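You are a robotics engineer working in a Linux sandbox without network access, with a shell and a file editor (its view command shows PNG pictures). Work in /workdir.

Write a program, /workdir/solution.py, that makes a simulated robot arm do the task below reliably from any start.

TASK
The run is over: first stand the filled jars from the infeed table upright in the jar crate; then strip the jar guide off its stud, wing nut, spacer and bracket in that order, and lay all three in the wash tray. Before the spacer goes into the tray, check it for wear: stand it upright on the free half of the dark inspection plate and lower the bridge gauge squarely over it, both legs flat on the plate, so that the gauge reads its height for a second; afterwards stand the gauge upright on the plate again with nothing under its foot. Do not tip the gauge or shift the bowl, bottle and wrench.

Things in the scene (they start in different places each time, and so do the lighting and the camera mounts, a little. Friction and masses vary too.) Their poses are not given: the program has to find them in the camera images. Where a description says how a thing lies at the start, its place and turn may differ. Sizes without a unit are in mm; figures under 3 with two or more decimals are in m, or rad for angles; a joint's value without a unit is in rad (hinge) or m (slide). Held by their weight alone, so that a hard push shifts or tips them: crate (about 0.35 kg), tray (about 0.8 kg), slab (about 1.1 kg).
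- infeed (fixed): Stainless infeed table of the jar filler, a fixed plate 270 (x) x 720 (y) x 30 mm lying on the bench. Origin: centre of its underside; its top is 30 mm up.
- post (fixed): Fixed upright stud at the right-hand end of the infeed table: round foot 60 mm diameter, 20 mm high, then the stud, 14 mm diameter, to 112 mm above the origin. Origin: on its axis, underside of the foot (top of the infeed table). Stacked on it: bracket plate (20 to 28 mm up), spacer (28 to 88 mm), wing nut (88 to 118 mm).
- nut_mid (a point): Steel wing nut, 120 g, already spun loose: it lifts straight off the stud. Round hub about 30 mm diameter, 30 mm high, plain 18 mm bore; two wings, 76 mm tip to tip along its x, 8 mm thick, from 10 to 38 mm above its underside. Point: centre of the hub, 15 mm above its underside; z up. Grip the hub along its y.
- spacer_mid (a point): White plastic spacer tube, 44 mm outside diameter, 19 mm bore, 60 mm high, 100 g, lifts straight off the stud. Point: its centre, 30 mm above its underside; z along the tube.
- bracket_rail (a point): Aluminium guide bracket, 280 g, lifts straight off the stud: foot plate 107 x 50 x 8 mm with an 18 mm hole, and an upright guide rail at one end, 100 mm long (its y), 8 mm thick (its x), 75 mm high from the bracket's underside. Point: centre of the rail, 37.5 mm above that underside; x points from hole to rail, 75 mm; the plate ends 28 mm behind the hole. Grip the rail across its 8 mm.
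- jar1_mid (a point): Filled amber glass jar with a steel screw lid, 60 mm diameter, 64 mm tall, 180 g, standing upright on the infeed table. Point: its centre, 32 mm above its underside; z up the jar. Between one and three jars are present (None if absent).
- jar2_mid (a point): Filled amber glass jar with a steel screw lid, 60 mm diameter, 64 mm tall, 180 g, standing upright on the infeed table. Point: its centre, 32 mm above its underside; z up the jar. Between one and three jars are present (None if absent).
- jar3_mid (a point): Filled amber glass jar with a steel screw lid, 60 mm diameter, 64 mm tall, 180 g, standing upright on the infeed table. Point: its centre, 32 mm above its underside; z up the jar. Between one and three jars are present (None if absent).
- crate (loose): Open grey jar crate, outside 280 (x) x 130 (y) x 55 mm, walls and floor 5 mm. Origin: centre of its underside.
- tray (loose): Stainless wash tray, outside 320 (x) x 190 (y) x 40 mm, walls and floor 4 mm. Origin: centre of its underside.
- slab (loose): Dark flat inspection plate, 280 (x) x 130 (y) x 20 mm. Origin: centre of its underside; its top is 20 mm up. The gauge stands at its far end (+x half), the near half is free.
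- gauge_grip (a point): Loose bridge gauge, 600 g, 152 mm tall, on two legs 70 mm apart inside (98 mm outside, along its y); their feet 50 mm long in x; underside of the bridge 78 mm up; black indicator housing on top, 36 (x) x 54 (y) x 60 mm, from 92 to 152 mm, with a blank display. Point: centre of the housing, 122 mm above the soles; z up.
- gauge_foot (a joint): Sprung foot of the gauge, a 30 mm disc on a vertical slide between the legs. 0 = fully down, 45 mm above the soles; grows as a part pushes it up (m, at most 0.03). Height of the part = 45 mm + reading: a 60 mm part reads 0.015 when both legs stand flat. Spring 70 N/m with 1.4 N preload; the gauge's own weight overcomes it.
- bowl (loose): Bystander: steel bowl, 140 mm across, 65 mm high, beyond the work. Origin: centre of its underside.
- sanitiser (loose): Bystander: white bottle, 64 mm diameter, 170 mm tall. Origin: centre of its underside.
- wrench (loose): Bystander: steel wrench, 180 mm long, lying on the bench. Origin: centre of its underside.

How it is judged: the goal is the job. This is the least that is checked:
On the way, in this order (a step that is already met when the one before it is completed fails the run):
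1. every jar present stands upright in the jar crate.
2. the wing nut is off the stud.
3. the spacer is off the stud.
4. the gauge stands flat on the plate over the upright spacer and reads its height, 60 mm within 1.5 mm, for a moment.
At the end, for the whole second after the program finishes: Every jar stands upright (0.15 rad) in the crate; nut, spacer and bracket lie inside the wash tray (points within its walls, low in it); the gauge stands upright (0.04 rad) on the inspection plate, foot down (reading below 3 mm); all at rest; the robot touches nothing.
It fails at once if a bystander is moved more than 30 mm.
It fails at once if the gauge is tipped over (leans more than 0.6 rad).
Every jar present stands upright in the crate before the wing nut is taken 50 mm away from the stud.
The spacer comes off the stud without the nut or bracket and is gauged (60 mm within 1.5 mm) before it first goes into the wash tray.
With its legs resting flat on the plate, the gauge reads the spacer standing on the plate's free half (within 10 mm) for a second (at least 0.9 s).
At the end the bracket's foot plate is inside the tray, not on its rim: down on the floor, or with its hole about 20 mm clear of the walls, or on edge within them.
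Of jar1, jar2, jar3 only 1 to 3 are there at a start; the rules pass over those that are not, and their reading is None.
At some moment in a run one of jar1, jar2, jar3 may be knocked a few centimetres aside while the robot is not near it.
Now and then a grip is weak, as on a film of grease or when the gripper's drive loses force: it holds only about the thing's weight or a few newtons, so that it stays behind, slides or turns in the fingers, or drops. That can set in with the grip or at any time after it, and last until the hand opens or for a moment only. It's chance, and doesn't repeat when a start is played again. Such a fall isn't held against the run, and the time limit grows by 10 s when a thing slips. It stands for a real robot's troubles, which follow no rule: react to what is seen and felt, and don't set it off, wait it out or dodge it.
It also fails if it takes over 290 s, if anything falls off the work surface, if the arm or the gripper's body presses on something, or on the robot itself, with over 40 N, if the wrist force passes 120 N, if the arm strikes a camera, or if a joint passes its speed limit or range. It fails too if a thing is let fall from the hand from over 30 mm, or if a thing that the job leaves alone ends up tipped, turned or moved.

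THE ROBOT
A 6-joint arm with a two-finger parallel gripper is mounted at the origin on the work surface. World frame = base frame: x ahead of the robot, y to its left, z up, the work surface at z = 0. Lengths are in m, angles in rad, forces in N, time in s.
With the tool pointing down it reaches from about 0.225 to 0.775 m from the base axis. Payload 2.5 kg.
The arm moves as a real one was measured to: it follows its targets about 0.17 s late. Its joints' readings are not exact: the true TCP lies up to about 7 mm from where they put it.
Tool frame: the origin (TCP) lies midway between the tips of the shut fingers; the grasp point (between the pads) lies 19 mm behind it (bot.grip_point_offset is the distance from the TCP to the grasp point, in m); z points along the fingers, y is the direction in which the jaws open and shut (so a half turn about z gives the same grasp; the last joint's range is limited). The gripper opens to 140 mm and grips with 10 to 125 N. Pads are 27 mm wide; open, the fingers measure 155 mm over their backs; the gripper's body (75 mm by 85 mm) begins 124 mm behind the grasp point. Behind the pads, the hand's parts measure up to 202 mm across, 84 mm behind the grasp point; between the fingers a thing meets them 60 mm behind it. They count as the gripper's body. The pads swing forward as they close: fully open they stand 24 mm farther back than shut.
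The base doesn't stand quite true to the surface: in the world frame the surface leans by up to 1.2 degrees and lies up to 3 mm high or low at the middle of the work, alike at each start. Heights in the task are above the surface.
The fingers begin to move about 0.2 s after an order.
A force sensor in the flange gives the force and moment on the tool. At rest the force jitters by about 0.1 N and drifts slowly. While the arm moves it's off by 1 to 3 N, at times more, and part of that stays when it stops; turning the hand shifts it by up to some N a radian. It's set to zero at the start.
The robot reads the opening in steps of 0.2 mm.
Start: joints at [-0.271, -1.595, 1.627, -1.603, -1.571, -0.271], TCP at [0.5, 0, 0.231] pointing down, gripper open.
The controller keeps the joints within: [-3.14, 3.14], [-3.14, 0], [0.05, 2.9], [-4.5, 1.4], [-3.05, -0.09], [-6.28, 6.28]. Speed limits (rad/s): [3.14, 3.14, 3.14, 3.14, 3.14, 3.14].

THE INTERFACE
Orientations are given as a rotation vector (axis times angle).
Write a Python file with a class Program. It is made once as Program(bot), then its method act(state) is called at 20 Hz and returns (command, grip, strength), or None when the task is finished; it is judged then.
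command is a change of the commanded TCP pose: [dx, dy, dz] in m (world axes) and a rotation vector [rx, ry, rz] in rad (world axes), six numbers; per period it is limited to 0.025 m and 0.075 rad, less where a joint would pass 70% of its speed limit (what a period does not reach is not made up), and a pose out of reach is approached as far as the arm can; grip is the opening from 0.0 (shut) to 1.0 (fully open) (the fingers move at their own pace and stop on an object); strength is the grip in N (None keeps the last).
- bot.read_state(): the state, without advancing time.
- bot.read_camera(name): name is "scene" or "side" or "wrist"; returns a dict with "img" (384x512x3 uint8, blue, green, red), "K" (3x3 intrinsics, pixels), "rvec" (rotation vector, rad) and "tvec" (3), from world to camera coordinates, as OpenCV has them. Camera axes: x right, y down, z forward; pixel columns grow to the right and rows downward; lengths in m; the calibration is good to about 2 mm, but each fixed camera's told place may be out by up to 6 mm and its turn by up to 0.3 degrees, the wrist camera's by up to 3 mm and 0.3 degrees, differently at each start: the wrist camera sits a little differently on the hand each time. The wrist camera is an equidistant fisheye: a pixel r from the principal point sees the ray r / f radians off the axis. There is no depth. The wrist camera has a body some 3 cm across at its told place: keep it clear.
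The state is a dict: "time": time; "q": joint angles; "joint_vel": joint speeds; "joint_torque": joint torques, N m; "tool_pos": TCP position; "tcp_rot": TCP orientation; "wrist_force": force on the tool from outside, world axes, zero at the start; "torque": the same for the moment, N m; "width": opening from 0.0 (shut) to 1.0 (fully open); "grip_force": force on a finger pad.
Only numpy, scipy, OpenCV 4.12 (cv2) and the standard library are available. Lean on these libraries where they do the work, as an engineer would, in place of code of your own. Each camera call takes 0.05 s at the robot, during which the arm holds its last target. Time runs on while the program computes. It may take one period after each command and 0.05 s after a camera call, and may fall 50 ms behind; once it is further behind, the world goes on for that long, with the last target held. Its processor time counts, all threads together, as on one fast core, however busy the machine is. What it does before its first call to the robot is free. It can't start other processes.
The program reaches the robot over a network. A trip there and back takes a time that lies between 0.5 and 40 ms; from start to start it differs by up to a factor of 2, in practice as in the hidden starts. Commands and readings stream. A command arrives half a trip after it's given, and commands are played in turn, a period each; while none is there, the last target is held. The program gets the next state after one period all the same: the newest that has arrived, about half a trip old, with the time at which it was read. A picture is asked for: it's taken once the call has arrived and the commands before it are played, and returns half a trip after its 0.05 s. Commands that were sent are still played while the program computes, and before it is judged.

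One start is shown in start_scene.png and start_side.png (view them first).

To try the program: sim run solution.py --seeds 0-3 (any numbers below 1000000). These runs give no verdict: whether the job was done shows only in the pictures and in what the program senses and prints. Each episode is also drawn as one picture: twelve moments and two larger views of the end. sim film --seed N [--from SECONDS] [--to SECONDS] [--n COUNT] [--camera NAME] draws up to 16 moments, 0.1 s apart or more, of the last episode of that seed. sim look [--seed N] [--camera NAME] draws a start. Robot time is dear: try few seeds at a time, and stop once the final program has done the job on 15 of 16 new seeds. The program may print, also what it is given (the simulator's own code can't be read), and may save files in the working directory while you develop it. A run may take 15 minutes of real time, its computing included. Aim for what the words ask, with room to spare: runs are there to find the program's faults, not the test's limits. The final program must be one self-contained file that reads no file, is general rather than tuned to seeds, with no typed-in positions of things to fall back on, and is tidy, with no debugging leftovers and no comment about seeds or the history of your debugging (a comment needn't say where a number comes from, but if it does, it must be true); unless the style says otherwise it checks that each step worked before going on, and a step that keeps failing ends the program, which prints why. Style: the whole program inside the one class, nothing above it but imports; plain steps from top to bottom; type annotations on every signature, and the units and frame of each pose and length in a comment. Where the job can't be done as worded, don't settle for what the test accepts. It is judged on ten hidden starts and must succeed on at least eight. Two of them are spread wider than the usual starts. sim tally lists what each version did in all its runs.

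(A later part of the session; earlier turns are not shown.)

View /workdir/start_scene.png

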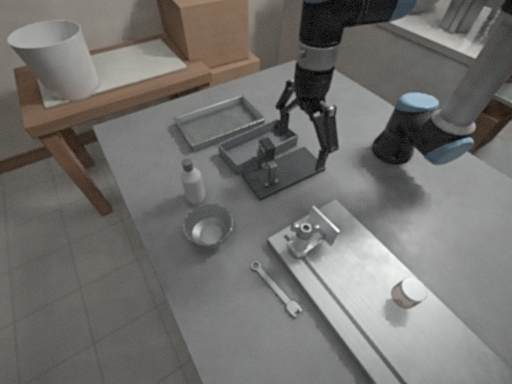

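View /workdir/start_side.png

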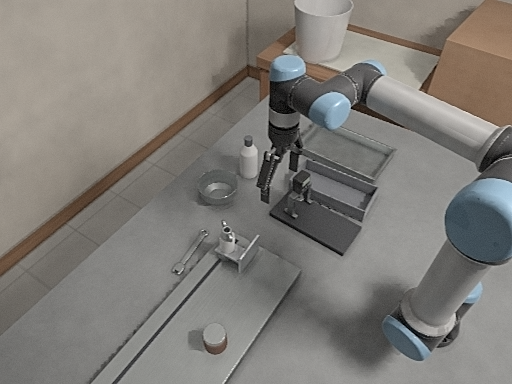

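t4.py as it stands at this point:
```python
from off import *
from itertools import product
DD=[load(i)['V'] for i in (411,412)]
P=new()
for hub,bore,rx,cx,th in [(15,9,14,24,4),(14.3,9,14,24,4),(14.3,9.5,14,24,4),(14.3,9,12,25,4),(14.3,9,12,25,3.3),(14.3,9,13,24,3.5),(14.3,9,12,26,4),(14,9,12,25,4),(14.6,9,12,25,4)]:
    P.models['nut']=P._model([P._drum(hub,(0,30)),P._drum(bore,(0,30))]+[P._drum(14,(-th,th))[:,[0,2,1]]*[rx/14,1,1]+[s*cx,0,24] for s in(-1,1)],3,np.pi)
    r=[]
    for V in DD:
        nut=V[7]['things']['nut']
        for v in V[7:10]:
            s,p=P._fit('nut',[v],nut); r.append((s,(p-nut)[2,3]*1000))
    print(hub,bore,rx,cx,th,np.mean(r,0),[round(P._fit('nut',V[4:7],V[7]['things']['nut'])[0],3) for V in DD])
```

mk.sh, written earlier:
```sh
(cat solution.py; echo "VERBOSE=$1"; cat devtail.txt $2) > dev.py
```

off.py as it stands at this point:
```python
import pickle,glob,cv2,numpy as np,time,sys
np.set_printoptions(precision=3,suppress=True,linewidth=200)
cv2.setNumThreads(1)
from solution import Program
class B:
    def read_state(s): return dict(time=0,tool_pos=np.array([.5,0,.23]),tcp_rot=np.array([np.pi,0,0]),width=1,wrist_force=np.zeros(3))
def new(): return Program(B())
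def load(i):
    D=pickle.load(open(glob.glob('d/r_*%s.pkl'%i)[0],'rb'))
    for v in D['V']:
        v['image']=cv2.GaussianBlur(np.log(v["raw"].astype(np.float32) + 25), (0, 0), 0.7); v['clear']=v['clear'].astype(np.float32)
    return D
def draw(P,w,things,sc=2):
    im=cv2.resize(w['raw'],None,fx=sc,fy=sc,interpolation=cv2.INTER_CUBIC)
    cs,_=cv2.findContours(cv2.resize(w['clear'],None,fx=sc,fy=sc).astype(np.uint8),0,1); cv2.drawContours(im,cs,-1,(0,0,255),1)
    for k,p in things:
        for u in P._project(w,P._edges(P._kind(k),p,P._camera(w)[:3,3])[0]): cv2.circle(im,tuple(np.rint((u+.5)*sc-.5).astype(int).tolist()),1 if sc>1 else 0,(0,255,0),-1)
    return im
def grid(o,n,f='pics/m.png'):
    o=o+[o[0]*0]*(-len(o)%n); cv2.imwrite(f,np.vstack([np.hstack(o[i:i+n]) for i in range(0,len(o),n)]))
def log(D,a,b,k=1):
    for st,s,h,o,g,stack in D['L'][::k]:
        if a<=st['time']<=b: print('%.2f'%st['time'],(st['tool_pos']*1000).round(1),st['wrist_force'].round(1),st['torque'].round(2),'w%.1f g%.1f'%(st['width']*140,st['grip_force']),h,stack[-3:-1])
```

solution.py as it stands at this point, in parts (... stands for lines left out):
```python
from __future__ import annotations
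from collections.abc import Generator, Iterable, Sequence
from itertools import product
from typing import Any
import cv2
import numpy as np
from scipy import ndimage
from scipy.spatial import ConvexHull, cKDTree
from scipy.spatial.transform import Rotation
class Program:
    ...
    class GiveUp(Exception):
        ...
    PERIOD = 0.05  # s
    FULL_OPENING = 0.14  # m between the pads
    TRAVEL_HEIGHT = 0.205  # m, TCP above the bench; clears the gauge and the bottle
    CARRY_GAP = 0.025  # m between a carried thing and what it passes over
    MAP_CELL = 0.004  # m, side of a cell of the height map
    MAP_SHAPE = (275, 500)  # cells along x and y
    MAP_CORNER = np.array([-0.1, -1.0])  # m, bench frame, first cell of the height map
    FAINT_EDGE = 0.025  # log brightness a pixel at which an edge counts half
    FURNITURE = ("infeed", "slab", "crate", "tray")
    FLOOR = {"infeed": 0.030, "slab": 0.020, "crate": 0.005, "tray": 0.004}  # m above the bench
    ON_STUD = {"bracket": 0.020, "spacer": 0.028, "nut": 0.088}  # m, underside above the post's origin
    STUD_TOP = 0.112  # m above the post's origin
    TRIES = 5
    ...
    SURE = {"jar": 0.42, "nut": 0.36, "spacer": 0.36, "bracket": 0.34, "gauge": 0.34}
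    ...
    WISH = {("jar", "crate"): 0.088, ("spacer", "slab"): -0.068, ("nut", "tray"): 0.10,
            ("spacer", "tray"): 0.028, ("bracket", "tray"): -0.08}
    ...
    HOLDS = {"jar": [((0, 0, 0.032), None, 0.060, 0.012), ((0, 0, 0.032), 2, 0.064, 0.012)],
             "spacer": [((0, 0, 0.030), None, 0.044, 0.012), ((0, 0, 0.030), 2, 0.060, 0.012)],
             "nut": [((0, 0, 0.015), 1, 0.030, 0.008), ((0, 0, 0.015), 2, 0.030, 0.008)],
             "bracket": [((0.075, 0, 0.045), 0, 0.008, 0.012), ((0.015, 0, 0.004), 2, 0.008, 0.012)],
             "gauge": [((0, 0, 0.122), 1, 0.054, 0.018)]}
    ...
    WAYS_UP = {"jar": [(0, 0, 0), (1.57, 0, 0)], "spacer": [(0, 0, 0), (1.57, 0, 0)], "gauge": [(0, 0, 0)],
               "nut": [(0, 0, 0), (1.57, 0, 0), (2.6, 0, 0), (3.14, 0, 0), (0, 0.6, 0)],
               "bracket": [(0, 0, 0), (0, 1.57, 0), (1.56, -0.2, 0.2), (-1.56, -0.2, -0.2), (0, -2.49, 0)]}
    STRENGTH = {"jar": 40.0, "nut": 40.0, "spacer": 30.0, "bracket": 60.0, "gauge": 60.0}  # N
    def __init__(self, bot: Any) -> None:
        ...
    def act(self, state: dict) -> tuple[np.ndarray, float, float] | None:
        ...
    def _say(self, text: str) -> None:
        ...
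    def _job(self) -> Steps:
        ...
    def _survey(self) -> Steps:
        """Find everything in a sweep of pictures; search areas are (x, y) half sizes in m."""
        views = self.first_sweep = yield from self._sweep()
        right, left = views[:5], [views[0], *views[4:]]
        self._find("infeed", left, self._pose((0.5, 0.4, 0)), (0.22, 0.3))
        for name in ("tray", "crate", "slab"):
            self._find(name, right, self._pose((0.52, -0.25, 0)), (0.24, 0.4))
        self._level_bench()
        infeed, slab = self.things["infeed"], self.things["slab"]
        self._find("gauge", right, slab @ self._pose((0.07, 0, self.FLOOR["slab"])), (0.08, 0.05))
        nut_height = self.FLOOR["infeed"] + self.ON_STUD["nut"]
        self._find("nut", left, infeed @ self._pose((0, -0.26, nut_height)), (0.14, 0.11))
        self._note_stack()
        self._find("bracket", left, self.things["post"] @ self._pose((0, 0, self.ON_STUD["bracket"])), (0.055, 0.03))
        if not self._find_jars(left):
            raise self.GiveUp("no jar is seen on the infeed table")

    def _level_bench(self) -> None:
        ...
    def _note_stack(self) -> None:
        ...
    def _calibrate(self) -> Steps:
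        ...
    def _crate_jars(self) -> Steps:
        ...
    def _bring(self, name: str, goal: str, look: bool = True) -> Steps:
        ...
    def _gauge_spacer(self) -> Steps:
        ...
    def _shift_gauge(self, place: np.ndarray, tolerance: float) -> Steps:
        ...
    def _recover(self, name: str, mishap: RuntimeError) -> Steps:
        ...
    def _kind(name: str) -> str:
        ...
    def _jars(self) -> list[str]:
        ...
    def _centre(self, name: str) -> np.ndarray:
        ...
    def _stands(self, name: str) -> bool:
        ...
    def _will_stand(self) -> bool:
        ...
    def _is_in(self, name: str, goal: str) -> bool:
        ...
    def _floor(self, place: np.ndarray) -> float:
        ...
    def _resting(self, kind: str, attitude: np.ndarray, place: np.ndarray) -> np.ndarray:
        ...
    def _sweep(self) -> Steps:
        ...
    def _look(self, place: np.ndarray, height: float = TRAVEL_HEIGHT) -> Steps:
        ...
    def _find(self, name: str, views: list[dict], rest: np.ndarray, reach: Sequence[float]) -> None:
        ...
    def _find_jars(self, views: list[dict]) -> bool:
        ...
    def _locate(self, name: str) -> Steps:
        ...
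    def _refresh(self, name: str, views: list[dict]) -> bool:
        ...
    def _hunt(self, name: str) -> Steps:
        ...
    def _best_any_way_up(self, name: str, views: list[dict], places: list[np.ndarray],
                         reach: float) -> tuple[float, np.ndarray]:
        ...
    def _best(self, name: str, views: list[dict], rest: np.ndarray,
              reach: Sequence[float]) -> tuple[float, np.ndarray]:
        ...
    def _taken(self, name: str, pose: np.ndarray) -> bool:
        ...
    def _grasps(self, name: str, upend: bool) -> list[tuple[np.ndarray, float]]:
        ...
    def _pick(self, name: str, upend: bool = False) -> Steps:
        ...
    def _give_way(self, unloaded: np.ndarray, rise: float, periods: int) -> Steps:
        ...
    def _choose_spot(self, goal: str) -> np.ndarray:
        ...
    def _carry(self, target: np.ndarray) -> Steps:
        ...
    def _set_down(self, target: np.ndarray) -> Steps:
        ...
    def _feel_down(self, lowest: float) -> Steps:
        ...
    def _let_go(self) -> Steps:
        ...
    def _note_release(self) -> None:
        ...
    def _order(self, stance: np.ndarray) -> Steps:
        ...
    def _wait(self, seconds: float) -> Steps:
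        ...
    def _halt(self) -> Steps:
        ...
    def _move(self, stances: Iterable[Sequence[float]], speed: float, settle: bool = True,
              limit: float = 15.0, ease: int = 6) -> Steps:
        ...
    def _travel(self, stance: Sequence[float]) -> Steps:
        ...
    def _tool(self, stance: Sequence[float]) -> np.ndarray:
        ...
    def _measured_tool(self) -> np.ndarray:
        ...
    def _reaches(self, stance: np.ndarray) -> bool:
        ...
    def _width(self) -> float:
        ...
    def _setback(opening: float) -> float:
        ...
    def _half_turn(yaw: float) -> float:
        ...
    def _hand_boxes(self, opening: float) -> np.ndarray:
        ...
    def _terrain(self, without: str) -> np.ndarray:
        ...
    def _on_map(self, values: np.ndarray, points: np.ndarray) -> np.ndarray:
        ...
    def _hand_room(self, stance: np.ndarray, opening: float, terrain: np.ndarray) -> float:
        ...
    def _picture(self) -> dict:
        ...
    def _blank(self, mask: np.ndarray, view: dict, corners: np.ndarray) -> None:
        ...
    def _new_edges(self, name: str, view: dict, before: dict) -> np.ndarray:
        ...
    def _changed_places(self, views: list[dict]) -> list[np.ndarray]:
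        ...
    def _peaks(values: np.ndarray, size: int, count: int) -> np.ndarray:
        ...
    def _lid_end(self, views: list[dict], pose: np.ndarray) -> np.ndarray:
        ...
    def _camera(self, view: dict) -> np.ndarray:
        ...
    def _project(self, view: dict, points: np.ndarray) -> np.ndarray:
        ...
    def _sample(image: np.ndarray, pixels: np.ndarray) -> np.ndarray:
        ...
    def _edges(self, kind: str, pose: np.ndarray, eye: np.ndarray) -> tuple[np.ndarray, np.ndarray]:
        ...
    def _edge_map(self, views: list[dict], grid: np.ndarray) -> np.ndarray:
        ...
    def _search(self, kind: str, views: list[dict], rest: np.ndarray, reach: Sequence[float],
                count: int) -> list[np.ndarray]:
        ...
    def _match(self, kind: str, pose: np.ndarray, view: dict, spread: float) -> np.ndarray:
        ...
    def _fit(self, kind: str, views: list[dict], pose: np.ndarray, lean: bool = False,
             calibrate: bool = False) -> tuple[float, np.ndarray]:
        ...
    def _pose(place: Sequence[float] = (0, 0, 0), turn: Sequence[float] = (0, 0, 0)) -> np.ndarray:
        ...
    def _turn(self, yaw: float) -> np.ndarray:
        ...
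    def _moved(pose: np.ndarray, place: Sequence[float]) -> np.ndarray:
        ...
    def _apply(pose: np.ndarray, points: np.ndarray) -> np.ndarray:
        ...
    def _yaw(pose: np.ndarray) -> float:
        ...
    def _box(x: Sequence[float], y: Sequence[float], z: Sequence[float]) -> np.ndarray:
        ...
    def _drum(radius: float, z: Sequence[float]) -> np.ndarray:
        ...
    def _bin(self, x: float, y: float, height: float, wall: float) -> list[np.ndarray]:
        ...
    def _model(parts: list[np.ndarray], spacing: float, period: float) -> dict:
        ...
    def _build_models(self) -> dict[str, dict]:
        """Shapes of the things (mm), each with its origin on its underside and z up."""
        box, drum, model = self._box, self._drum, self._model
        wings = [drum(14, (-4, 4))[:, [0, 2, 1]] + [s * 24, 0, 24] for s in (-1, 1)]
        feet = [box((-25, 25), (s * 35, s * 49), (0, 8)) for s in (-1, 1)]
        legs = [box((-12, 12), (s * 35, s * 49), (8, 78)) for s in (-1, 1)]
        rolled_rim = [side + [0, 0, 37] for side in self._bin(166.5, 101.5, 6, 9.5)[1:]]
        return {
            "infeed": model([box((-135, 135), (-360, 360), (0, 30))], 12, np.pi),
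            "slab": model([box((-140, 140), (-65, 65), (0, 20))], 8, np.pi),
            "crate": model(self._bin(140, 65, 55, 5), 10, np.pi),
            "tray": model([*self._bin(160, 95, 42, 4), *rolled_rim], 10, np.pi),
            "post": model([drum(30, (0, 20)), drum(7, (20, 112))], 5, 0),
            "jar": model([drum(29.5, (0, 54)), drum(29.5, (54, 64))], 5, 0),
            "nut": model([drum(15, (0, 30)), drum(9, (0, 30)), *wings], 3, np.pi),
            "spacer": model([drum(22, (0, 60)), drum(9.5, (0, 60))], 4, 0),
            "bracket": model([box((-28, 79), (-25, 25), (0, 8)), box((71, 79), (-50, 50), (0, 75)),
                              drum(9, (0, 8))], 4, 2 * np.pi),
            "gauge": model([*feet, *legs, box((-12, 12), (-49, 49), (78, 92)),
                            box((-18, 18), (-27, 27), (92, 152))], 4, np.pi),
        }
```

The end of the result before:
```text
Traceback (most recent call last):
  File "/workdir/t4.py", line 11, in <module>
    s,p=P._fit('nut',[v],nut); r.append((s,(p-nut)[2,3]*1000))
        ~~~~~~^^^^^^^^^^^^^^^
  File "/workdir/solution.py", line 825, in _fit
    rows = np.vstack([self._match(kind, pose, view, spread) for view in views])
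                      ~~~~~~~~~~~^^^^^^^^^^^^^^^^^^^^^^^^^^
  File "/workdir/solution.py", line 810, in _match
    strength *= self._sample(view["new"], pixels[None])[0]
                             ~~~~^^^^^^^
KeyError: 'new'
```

```bash
cd /workdir; sed -i 's/(0.055, 0.03))/(0.055, 0.055))/' solution.py; sed -i "s/v\['clear'\]=v\['clear'\].astype(np.float32)/&; v['new']=np.ones_like(v['clear'])/" off.py; grep -n "'new'" off.py; python3 t4.py
```

```text
11:        v['image']=cv2.GaussianBlur(np.log(v["raw"].astype(np.float32) + 25), (0, 0), 0.7); v['clear']=v['clear'].astype(np.float32); v['new']=np.ones_like(v['clear'])
15 9 14 24 4 [  0.519 -22.981] [0.526, 0.541]
14.3 9 14 24 4 [  0.527 -24.885] [0.545, 0.534]
14.3 9.5 14 24 4 [  0.547 -26.096] [0.537, 0.527]
14.3 9 12 25 4 [  0.521 -26.525] [0.529, 0.512]
14.3 9 12 25 3.3 [  0.532 -23.431] [0.552, 0.525]
14.3 9 13 24 3.5 [  0.544 -22.865] [0.551, 0.534]
14.3 9 12 26 4 [  0.523 -28.773] [0.521, 0.508]
14 9 12 25 4 [  0.512 -26.556] [0.518, 0.5]
14.6 9 12 25 4 [  0.52  -25.411] [0.53, 0.514]
```

```bash
cd /workdir; sed -i 's/drum(15, (0, 30))/drum(14.5, (0, 30))/' solution.py; sh mk.sh 1 x1.txt; time sim run dev.py --seeds 2-5
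```

```text
seed 2: ran (252.25 s, 44.33 s of it while the program computed)
  peaks (forces smoothed over 0.04 s; joint_speed as a share of its limit): {'wrist_N': 19.46, 'joint_speed': 0.43}
  printed:
    id 18561194
       9.6 s  best infeed 0.68 [479.6 356.6  -5.8] yaw 0.02 d [-20.4 -43.4  -5.8]
       9.6 s  best tray 0.70 [ 472.7 -504.5    5. ] yaw 0.00 d [ -47.3 -254.5    5. ]
       9.6 s  best crate 0.51 [ 508.5 -153.7    0.1] yaw 0.02 d [-11.5  96.3   0.1]
       9.6 s  best slab 0.66 [ 574.5 -310.9    6.3] yaw 0.02 d [ 54.5 -60.9   6.3]
       9.6 s  best gauge 0.55 [ 641.  -300.    22.5] yaw 0.12 d [-3.5  9.2  2.5]
       9.6 s  best nut 0.56 [554.7  82.3 120.5] yaw 0.57 d [ 70.1 -14.4   2.5]
       9.6 s  best bracket 0.47 [556.3  81.   50.8] yaw -3.06 d [ 1.6 -1.2 -1.7]
       9.6 s  best jar1 0.67 [414.6 310.   29.8] yaw -0.07 d [-65.  -46.6  -0.2]
       9.6 s  best jar2 0.64 [473.  231.1  32. ] yaw 0.15 d [  -6.7 -125.5    2. ]
       9.6 s  best jar3 0.60 [530.8 321.9  33.9] yaw 0.14 d [ 51.2 -34.7   3.9]
    mount [-0.754 -2.601  0.   ] bench [-0.004  0.012  1.   ] [ 0.5    0.    -0.001]
      25.3 s  best jar1 0.79 [417.7 311.1  30.2] yaw -0.16 d [3.1 1.1 0.4]
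      25.3 s  best jar2 0.68 [476.4 231.2  29.6] yaw 0.10 d [ 3.4  0.1 -2.4]
      25.3 s  best jar3 0.67 [534.1 322.5  32.6] yaw 0.06 d [ 3.3  0.6 -1.2]
      36.1 s  let go jar1 [ 588.8 -152.6    3.6] w 58.8
      39.7 s  best jar1 0.62 [ 588.3 -152.8    5.5] yaw 0.02 d [-0.4 -0.2  0.5]
      39.7 s  the jar1 is at the crate
      42.7 s  best jar2 0.79 [475.9 231.4  28.6] yaw 0.00 d [-0.5  0.2 -1. ]
      42.7 s  best jar3 0.77 [533.8 323.7  30.2] yaw 0.07 d [-0.3  1.2 -2.4]
      53.3 s  let go jar2 [ 508.6 -153.9    2.4] w 59.0
      56.9 s  best jar2 0.62 [ 507.7 -154.3    4.7] yaw -0.26 d [-0.9 -0.4 -0.3]
      56.9 s  best jar1 0.34 [ 580.  -137.5   -0.3] yaw 0.11 d [-8.3 15.4 -5.8]
      56.9 s  best jar1 0.27 [ 592.3 -156.7   -8. ] yaw -0.09 d [  3.9  -3.9 -13.5]
      56.9 s  the jar2 is at the crate
      60.2 s  best jar3 0.73 [532.1 322.3  30.5] yaw 0.00 d [-1.7 -1.4  0.3]
      71.1 s  let go jar3 [ 428.7 -155.2    3.4] w 58.8
      74.7 s  best jar3 0.64 [ 428.3 -155.6    4.8] yaw -0.04 d [-0.4 -0.4 -0.2]
      74.7 s  best jar2 0.54 [ 508.9 -154.4    5.6] yaw -0.17 d [ 1.2 -0.1  0.9]
      74.7 s  the jar3 is at the crate
      80.4 s  best nut 0.54 [556.8  83.5 122.2] yaw 0.57 d [-0.3  0.3  1.9]
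      90.4 s  let go nut [ 568.9 -504.5    6.8] w 27.2
      94.1 s  best nut 0.55 [ 569.3 -503.6    5.6] yaw 0.52 d [0.4 0.8 1.6]
      94.1 s  the nut is at the tray
      97.6 s  best spacer 0.45 [557.6  83.4  69.4] yaw 0.57 d [0.4 0.3 9. ]
     107.7 s  let go spacer [ 506.7 -312.7   23. ] w 43.9
     111.3 s  best spacer 0.88 [ 510.2 -312.3   22.3] yaw 0.59 d [3.5 0.4 2.3]
     111.3 s  the spacer is at the slab
     113.5 s  best gauge 0.52 [ 642.  -298.    18.8] yaw 0.12 d [ 1.1  2.  -3.7]
     122.3 s  let go gauge [ 510.1 -312.3   18.8] w 53.2
     125.5 s  best gauge 0.48 [ 509.8 -312.5   18.4] yaw 0.02 d [-0.3 -0.2 -1.6]
     134.2 s  let go gauge [ 644.1 -309.1   18.8] w 53.2
     137.4 s  best gauge 0.48 [ 643.9 -309.3   18.1] yaw 0.02 d [-0.3 -0.2 -1.9]
     139.8 s  best spacer 0.89 [ 510.2 -312.3   22.4] yaw 0.89 d [-0.   0.1  0.1]
     139.8 s  the spacer is gauged
     147.4 s  let go spacer [ 488.9 -504.8    8.5] w 43.9
     151.1 s  best spacer 0.77 [ 489.1 -504.2    6.2] yaw 0.75 d [0.2 0.6 2.2]
     151.1 s  the spacer is at the tray
     154.6 s  best bracket 0.31 [545.8  81.3  51.4] yaw -3.02 d [-10.5   0.2   0.6]
     154.6 s  best bracket 0.32 [542.5  80.8  55. ] yaw -3.03 d [-13.8  -0.3   4.2]
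     154.6 s  looking for the bracket
     165.8 s  best bracket 0.22 [537.8  78.5  37.2] yaw -3.03 d [32.4 -0.4  7.2]
     165.8 s  best bracket 0.21 [537.7  78.6  37.4] yaw -3.03 d [67.2 30.6  7.4]
     165.8 s  best bracket 0.18 [ 543.6 -434.4  -10.5] yaw -0.03 d [ -2.9 -42.4 -10.5]
     165.8 s  best bracket 0.00 [ 454.3 -289.7  -18.1] yaw 1.57 d [ -4.2 -69.7 -18.1]
     165.8 s  best bracket 0.30 [461.9  31.5 108. ] yaw 1.57 d [-31.5 -47.4  -1. ]
     165.8 s  best bracket 0.30 [461.3  31.6 108.1] yaw 1.59 d [  2.8 -16.4  -0.9]
     165.8 s  best bracket 0.10 [ 563.8 -356.3   77.2] yaw 2.63 d [29.3 35.7 -1.8]
     165.8 s  best bracket 0.18 [ 483.2 -222.6   77.5] yaw 2.07 d [36.7 -2.6 -1.5]
     165.8 s  best bracket 0.22 [458.2  36.1  62.8] yaw 1.59 d [-48.  -80.3   1.6]
     165.8 s  best bracket 0.23 [457.5  43.7  68.9] yaw 1.59 d [-13.8 -41.8   7.7]
     165.8 s  best bracket 0.34 [ 548.1 -405.8   20. ] yaw 0.04 d [  0.7 -51.3 -11.3]
     165.8 s  best bracket 0.00 [ 459.3 -182.5   31.2] yaw 0.00 d [0. 0. 0.]
     165.8 s  best bracket 0.22 [457.6  78.6  60.4] yaw -1.45 d [-48.6  37.2  -0.8]
     165.8 s  best bracket 0.23 [457.2  78.5  60.9] yaw -1.45 d [-14.1  68.   -0.3]
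     165.8 s  best bracket 0.19 [ 549.4 -405.3   19.9] yaw 3.12 d [  2.   24.2 -11.4]
     165.8 s  best bracket 0.32 [ 504.7 -212.    29.8] yaw -3.14 d [45.4 45.5 -1.4]
     165.8 s  best bracket 0.24 [520.2  77.3  48.6] yaw -3.03 d [-53.7  -1.6  -4.7]
     165.8 s  best bracket 0.25 [520.3  77.4  48.8] yaw -3.03 d [-18.7  29.4  -4.6]
     165.8 s  best bracket 0.17 [ 533.4 -304.7   32. ] yaw -1.52 d [-81.6  87.3   8.6]
     165.8 s  best bracket 0.00 [ 527.  -220.    23.3] yaw 3.14 d [0. 0. 0.]
     192.2 s  best bracket 0.31 [ 555.  -428.5    1.8] yaw 0.02 d [ 7.3 13.1 -2.2]
     192.2 s  best bracket 0.41 [ 629.8 -464.3   83.3] yaw -0.09 d [ 94.  -22.6   0.3]
     192.2 s  best bracket 0.54 [ 633.3 -432.7   26.1] yaw -1.60 d [ 84.7 -28.5  -9.1]
     192.2 s  best bracket 0.48 [ 630.  -492.8   47.6] yaw 1.60 d [ 81.4 -13.7  12.4]
     192.2 s  best bracket 0.31 [ 553.8 -453.8   27.5] yaw -0.08 d [-62.5 -12.1   0.1]
     201.5 s  bracket: the fingers shut to 2 mm
     206.2 s  best bracket 0.53 [ 628.9 -432.2   20.5] yaw -1.59 d [-4.4  0.4 -5.7]
     211.2 s  bracket: something is in the way
     214.6 s  best bracket 0.51 [ 628.9 -430.7   18.5] yaw -1.57 d [-0.   1.5 -2. ]
     226.5 s  let go bracket [ 430. -479.   44.] w 4.6
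     229.9 s  best bracket 0.22 [ 404.8 -542.7   52. ] yaw -3.13 d [-25.2 -63.6  -1.8]
     229.9 s  best bracket 0.53 [ 389.6 -605.3   43.2] yaw -3.14 d [ -40.5 -126.2  -10.6]
     237.6 s  bracket: the fingers shut to 0 mm
     241.1 s  best bracket 0.67 [ 383.9 -605.6   40.1] yaw -3.14 d [-5.7 -0.3 -3.1]
     246.1 s  bracket: the fingers shut to 0 mm
     249.6 s  best bracket 0.68 [ 383.5 -605.3   37.2] yaw -3.14 d [-0.3  0.3 -2.9]
     249.6 s  stopped: the bracket could not be brought to the tray
seed 3: ran (243.29 s, 45.12 s of it while the program computed)
  peaks (forces smoothed over 0.04 s; joint_speed as a share of its limit): {'wrist_N': 16.46, 'joint_speed': 0.42}
  printed:
    id 18561237
       9.4 s  best infeed 0.72 [510.5 360.   -2. ] yaw 0.04 d [ 10.5 -40.   -2. ]
       9.4 s  best tray 0.70 [ 442.6 -472.8    5.6] yaw -0.05 d [ -77.4 -222.8    5.6]
       9.4 s  best crate 0.61 [ 475.5 -277.5    5.9] yaw -0.03 d [-44.5 -27.5   5.9]
       9.4 s  best slab 0.67 [ 460.1 -127.6    1.5] yaw 0.03 d [-59.9 122.4   1.5]
       9.4 s  best gauge 0.52 [ 535.5 -122.8   23.9] yaw 0.08 d [5.4 2.8 3.9]
       9.4 s  best nut 0.53 [605.4  75.2 120.1] yaw 0.49 d [ 85.1 -25.    2.1]
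       9.4 s  best bracket 0.46 [606.5  73.7  49.5] yaw 2.97 d [ 1.  -1.5 -2.6]
       9.4 s  best jar1 0.68 [453.1 314.5  27.6] yaw 0.14 d [-57.4 -45.5  -2.4]
       9.4 s  best jar2 0.60 [572.2 314.2  31.1] yaw 0.06 d [ 61.8 -45.8   1.1]
       9.4 s  best jar3 0.28 [567.3 116.4  36.6] yaw -0.04 d [  56.8 -243.6    6.6]
    mount [ 0.866 -0.855  0.   ] bench [-0.     0.009  1.   ] [0.5   0.    0.002]
      24.8 s  best jar1 0.81 [455.5 313.5  24.4] yaw 0.11 d [ 2.4 -1.  -3.2]
      24.8 s  best jar2 0.62 [573.6 313.2  35.7] yaw -0.01 d [ 1.3 -1.1  4.6]
      36.5 s  let go jar1 [ 547.5 -279.7    0.2] w 59.0
      40.5 s  best jar1 0.15 [ 555.2 -291.5   -3.9] yaw 0.77 d [  7.7 -11.8  -8.9]
      40.5 s  best jar1 0.59 [ 529.4 -241.4    7.3] yaw 0.79 d [-18.1  38.3   2.3]
      50.4 s  let go jar1 [ 547.8 -279.9    8. ] w 58.7
      55.1 s  best jar1 0.66 [ 547.4 -281.8    4.6] yaw 0.76 d [-0.4 -1.9 -0.4]
      55.1 s  the jar1 is at the crate
      58.7 s  best jar2 0.68 [572.2 312.6  27.3] yaw 0.02 d [-1.4 -0.5 -8.4]
      70.0 s  let go jar2 [ 463.6 -277.3    1.8] w 58.8
      73.6 s  best jar2 0.57 [ 463.6 -277.9    4.6] yaw 0.01 d [ 0.  -0.6 -0.4]
      73.6 s  best jar1 0.59 [ 549.2 -282.5    5.5] yaw 0.74 d [ 1.8 -0.7  0.9]
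      73.6 s  the jar2 is at the crate
      77.1 s  best jar3 0.30 [565.1  96.1  33. ] yaw -0.10 d [  54.6 -263.9    3. ]
      79.7 s  best nut 0.51 [605.4  73.8 122.6] yaw 0.49 d [-1.  -0.3  3.3]
      90.4 s  let go nut [ 542.7 -477.9    8.9] w 27.0
      94.1 s  best nut 0.55 [ 542.5 -477.     8.9] yaw 0.49 d [-0.2  0.8  4.9]
      94.1 s  the nut is at the tray
      97.5 s  best spacer 0.49 [606.5  73.4  68.9] yaw 0.41 d [ 0.1 -0.7  9.7]
     107.6 s  let go spacer [ 392.3 -129.5   22.8] w 43.3
     111.1 s  best spacer 0.83 [ 395.1 -129.2   21.4] yaw 0.49 d [2.7 0.3 1.4]
     111.1 s  the spacer is at the slab
     113.4 s  best gauge 0.52 [ 536.7 -124.    18.5] yaw 0.11 d [ 1.2 -1.2 -5.4]
     122.4 s  let go gauge [ 395.1 -129.3   18. ] w 53.0
     125.6 s  best gauge 0.50 [ 394.2 -129.7   17.8] yaw 0.02 d [-0.9 -0.4 -2.2]
     134.4 s  let go gauge [ 529.9 -125.6   18.7] w 53.0
     137.5 s  best gauge 0.51 [ 529.5 -125.8   18.6] yaw 0.03 d [-0.4 -0.2 -1.4]
     139.9 s  best spacer 0.86 [ 395.  -129.3   21.5] yaw 0.67 d [-0.1 -0.   0.2]
     139.9 s  the spacer is gauged
     148.4 s  let go spacer [ 462.6 -474.     7.2] w 43.6
     152.0 s  best spacer 0.73 [ 462.7 -473.5    7.6] yaw 0.10 d [0.2 0.4 3.6]
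     152.0 s  the spacer is at the tray
     155.4 s  best bracket 0.30 [593.3  77.2  47.8] yaw 3.07 d [-13.1   3.5  -1.7]
     155.4 s  best bracket 0.36 [622.2 130.6  53. ] yaw 1.61 d [15.8 56.9  3.4]
     160.4 s  bracket: the fingers shut to 0 mm
     163.7 s  best bracket 0.27 [623.3 179.8  56. ] yaw -1.53 d [ 1.1 49.2  3. ]
     163.7 s  best bracket 0.28 [625.3 128.7  52.7] yaw -1.54 d [ 3.1 -2.  -0.3]
     163.7 s  looking for the bracket
     174.3 s  best bracket 0.12 [620.8 190.6  34.3] yaw -1.51 d [25.  34.5  4.3]
     174.3 s  best bracket 0.19 [589.   76.2  39.8] yaw 3.02 d [78.5 16.2  9.8]
     174.3 s  best bracket 0.24 [ 413.8 -220.     7.5] yaw -3.01 d [87.3  0.   2.5]
     174.3 s  best bracket 0.22 [ 531.4 -378.4   -0.7] yaw -0.02 d [ 52.9 -22.4  -0.7]
     174.3 s  best bracket 0.24 [593.9 205.  102.5] yaw 0.71 d [10.2 48.9 -6.5]
     174.3 s  best bracket 0.21 [503.9  60.3 114.1] yaw -0.32 d [5.4 0.3 5.1]
     174.3 s  best bracket 0.26 [ 377.7 -192.    94.1] yaw -1.69 d [63.2 28.  10.1]
     174.3 s  best bracket 0.05 [ 517.5 -309.3   92.2] yaw -2.37 d [51.  46.7 13.2]
     174.3 s  best bracket 0.01 [596.9 165.5  42.2] yaw 1.64 d [  0.3 -28.1 -19.1]
     174.3 s  best bracket 0.16 [502.2  63.4  74.5] yaw 1.34 d [ -9.2 -34.1  13.2]
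     174.3 s  best bracket 0.40 [ 394.6 -213.7   29.8] yaw 3.14 d [ 67.3 -31.2  -6.5]
     174.3 s  best bracket 0.30 [ 532.4 -330.2   29.5] yaw -0.01 d [ 53.  -11.7  -1.7]
     174.3 s  best bracket 0.11 [594.3 224.5  47.2] yaw -1.56 d [ -2.3 105.9 -14. ]
     174.3 s  best bracket 0.25 [511.2 111.5  65.8] yaw -1.64 d [-0.1 89.   4.5]
     174.3 s  best bracket 0.39 [ 413.2 -205.7   27.9] yaw 3.12 d [85.9 51.8 -8.4]
     174.3 s  best bracket 0.22 [ 518.1 -330.9   31.1] yaw -3.13 d [38.8 62.6 -0.2]
     174.3 s  best bracket 0.00 [664.3 156.1  53.3] yaw 3.14 d [0. 0. 0.]
     174.3 s  best bracket 0.24 [566.6  80.3  46.9] yaw 3.00 d [-12.5  20.3  -6.5]
     174.3 s  best bracket 0.15 [ 405.5 -265.5   18.2] yaw 3.02 d [ 10.5 -45.5 -10.2]
     174.3 s  best bracket 0.00 [ 547.  -356.    23.3] yaw 3.14 d [0. 0. 0.]
     203.6 s  best bracket 0.31 [ 397.6 -168.8   16. ] yaw -3.09 d [53.4  7.3 -4. ]
     203.6 s  best bracket 0.48 [ 322.5 -158.2   98.5] yaw 2.69 d [-9.7 18.  -0.5]
     203.6 s  best bracket 0.43 [ 318.5 -177.2   56.4] yaw 1.56 d [-26.6 -38.5   5.2]
     203.6 s  best bracket 0.48 [ 317.4 -163.6   49.2] yaw -1.54 d [-27.6  50.   -2. ]
     203.6 s  best bracket 0.15 [ 386.8 -170.7   31.8] yaw -3.13 d [-25.9   5.4 -11.6]
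     211.4 s  bracket: the fingers shut to 0 mm
     214.8 s  best bracket 0.38 [ 310.8 -161.9   43.3] yaw -1.53 d [-6.6  1.7 -6. ]
     219.9 s  bracket: the fingers shut to 0 mm
     223.3 s  best bracket 0.47 [ 310.1 -159.1   44.9] yaw -1.55 d [-0.7  2.8  1.7]
     228.6 s  bracket: the fingers shut to 0 mm
     232.0 s  best bracket 0.49 [ 310.1 -162.6   43.2] yaw -1.49 d [-0.1 -3.5 -1.7]
     237.2 s  bracket: the fingers shut to 0 mm
     240.6 s  best bracket 0.44 [ 310.  -159.5   42. ] yaw -1.55 d [-0.1  3.1 -1.2]
     240.6 s  stopped: the bracket could not be brought to the tray
seed 4: ran (100.41 s, 6.92 s of it while the program computed)
  peaks (forces smoothed over 0.04 s; joint_speed as a share of its limit): {'wrist_N': 20.96, 'joint_speed': 0.36}
  printed:
    id 18561198
       9.6 s  best infeed 0.72 [520.8 423.6  -6.1] yaw 0.01 d [20.8 23.6 -6.1]
       9.6 s  best tray 0.62 [ 522.7 -495.5    1.9] yaw -0.04 d [   2.7 -245.5    1.9]
       9.6 s  best crate 0.61 [453.2 -70.5  -4.1] yaw 0.01 d [-66.8 179.5  -4.1]
       9.6 s  best slab 0.74 [ 447.2 -213.4    1. ] yaw 0.02 d [-72.8  36.6   1. ]
       9.6 s  best gauge 0.47 [ 513.5 -217.    21.7] yaw 0.07 d [-3.7 -5.   1.7]
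       9.6 s  best nut 0.49 [591.6 147.1 120. ] yaw 1.28 d [ 69.5 -16.5   2. ]
       9.6 s  best bracket 0.45 [591.9 147.6  49.9] yaw -3.11 d [ 0.3  0.4 -2.1]
       9.6 s  best jar1 0.60 [515.5 290.3  31.1] yaw -0.02 d [  -5.3 -133.4    1.1]
       9.6 s  best jar2 0.34 [543.4 144.8  26.3] yaw -0.10 d [  22.6 -278.8   -3.7]
    mount [0.392 1.57  0.   ] bench [-0.     0.008  1.   ] [ 0.5    0.    -0.003]
      25.1 s  best jar1 0.71 [515.7 290.1  28.7] yaw -0.08 d [ 0.2 -0.2 -2.4]
      35.6 s  let go jar1 [533.5 -69.5   3.7] w 59.0
      39.2 s  best jar1 0.63 [531.5 -69.3   2.5] yaw 0.06 d [-2.1  0.2 -2.5]
      39.2 s  the jar1 is at the crate
      42.4 s  best jar2 0.33 [539.9 158.7  26.4] yaw -0.05 d [  19.1 -265.    -3.6]
      45.0 s  best nut 0.52 [589.4 146.7 124.3] yaw 1.30 d [-1.3  0.9  6.6]
      50.2 s  nut: no place at the tray is in reach
      52.0 s  let go nut [591.1 146.6 123.8] w 27.2
      56.1 s  best nut 0.53 [589.3 146.4 123.7] yaw 1.30 d [-0.1 -0.3 -0.6]
      61.2 s  nut: no place at the tray is in reach
      63.0 s  let go nut [590.9 146.2 124.4] w 27.2
      67.1 s  best nut 0.50 [589.1 146.4 124.9] yaw 1.30 d [-0.1  0.   1.2]
      72.3 s  nut: no place at the tray is in reach
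      73.4 s  let go nut [590.5 146.3 146.3] w 27.2
      77.5 s  best nut 0.51 [589.  145.6 124.4] yaw 1.31 d [-0.1 -0.8 -0.5]
      82.7 s  nut: no place at the tray is in reach
      83.8 s  let go nut [590.4 145.4 145.9] w 27.5
      87.9 s  best nut 0.52 [588.8 145.4 123.6] yaw 1.29 d [-0.2 -0.2 -0.8]
      93.1 s  nut: no place at the tray is in reach
      94.9 s  let go nut [590.6 145.2 124.2] w 27.2
      98.9 s  best nut 0.46 [588.6 145.6 125.3] yaw 1.29 d [-0.2  0.1  1.7]
      98.9 s  stopped: the nut could not be brought to the tray
seed 5: ran (95.62 s, 11.27 s of it while the program computed)
  peaks (forces smoothed over 0.04 s; joint_speed as a share of its limit): {'wrist_N': 17.39, 'joint_speed': 0.37}
  printed:
    id 18561300
       9.6 s  best infeed 0.82 [520.6 433.4  -6.8] yaw 0.00 d [20.6 33.4 -6.8]
       9.6 s  best tray 0.70 [ 506.2 -397.9    2.2] yaw -0.00 d [ -13.8 -147.9    2.2]
       9.6 s  best crate 0.65 [ 424.6 -196.6   -0.3] yaw -0.00 d [-95.4  53.4  -0.3]
       9.6 s  best slab 0.63 [441.5 -53.8  -1.1] yaw -0.02 d [-78.5 196.2  -1.1]
       9.6 s  best gauge 0.52 [498.5 -50.6  21.6] yaw 0.04 d [-13.    4.4   1.6]
       9.6 s  best nut 0.53 [595.3 143.4 121. ] yaw -0.02 d [ 74.3 -30.    3. ]
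       9.6 s  best bracket 0.51 [596.4 142.9  51.2] yaw -2.89 d [ 1.1 -0.5 -1.8]
       9.6 s  best jar1 0.63 [517.4 308.2  34.5] yaw -0.05 d [  -3.2 -125.2    4.5]
       9.6 s  best jar2 0.30 [555.9  99.4  26.9] yaw -0.06 d [  35.2 -334.    -3.1]
    mount [-0.432  1.437  0.   ] bench [0.    0.009 1.   ] [ 0.5   -0.    -0.002]
      24.7 s  best jar1 0.37 [515.3 309.7  23.8] yaw 0.03 d [ -2.2   1.5 -10.7]
      24.7 s  best jar1 0.39 [580.1 289.2  22.7] yaw -0.03 d [ 62.7 -19.  -11.7]
      24.7 s  looking for the jar1
      35.5 s  best jar1 0.12 [568.2 349.   29.8] yaw -0.11 d [50.7 40.8 -0.2]
      35.5 s  best jar1 0.23 [ 533.8 -159.3   -0.5] yaw -0.08 d [-18.2 -19.3  -5.5]
      35.5 s  best jar1 0.13 [ 323.7 -290.3   -9.6] yaw 0.09 d [-48.3   5.7  -9.6]
      35.5 s  best jar1 0.11 [ 418.7 -285.9    9.4] yaw -0.07 d [-45.3   6.1   9.4]
      35.5 s  best jar1 0.19 [598.6 255.7  53.3] yaw -1.85 d [ 81.1 -84.5  -6.2]
      35.5 s  best jar1 0.29 [ 530.4 -188.9   31.6] yaw 3.05 d [-21.6 -80.9  -2.9]
      35.5 s  best jar1 0.36 [ 372.6 -364.8   27.3] yaw -3.05 d [   0.6 -100.8   -2.2]
      35.5 s  best jar1 0.28 [ 465.8 -238.2   23.6] yaw -0.00 d [ 1.8 21.8 -5.9]
      41.4 s  best jar1 0.24 [ 376.1 -355.6   11.5] yaw 0.06 d [  4.8 -21.8   7.5]
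      41.4 s  best jar1 0.56 [ 400.9 -336.3   37.7] yaw -1.57 d [ 29.6 -34.5   4.2]
      47.1 s  jar1: the fingers shut to 2 mm
      51.8 s  best jar1 0.29 [ 377.6 -359.2   46.1] yaw 3.13 d [-23.3 -22.9   8.4]
      51.8 s  best jar1 0.59 [ 307.2 -348.2   30.6] yaw 1.58 d [-93.7 -12.   -7.1]
      57.9 s  jar1: the fingers shut to 3 mm
      62.7 s  best jar1 0.49 [ 385.  -337.3   40. ] yaw -1.57 d [77.7 10.9  9.4]
      68.3 s  jar1: the fingers shut to 2 mm
      73.0 s  best jar1 0.53 [ 398.7 -337.4   40.3] yaw -1.57 d [13.7 -0.1  0.3]
      78.5 s  jar1: the fingers shut to 2 mm
      83.3 s  best jar1 0.31 [ 375.3 -360.6   48. ] yaw 3.12 d [-23.4 -23.2   7.7]
      83.3 s  best jar1 0.59 [ 422.1 -337.6   39.8] yaw -1.57 d [23.4 -0.2 -0.5]
      89.1 s  jar1: the fingers shut to 2 mm
      93.1 s  best jar1 0.39 [ 422.4 -352.8   38.2] yaw -1.57 d [  0.2 -15.2  -1.6]
      93.1 s  best jar1 0.54 [ 422.3 -374.9   39.2] yaw -1.55 d [  0.2 -37.3  -0.6]
      93.1 s  stopped: the jar1 could not be brought to the crate
seed 2 drawn, picture: /workdir/pics/film_22_2.png
seed 3 drawn, picture: /workdir/pics/film_22_3.png
seed 4 drawn, picture: /workdir/pics/film_22_4.png
seed 5 drawn, picture: /workdir/pics/film_22_5.png
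4 run

real	9m49.520s
user	0m0.066s
sys	0m0.008s
```

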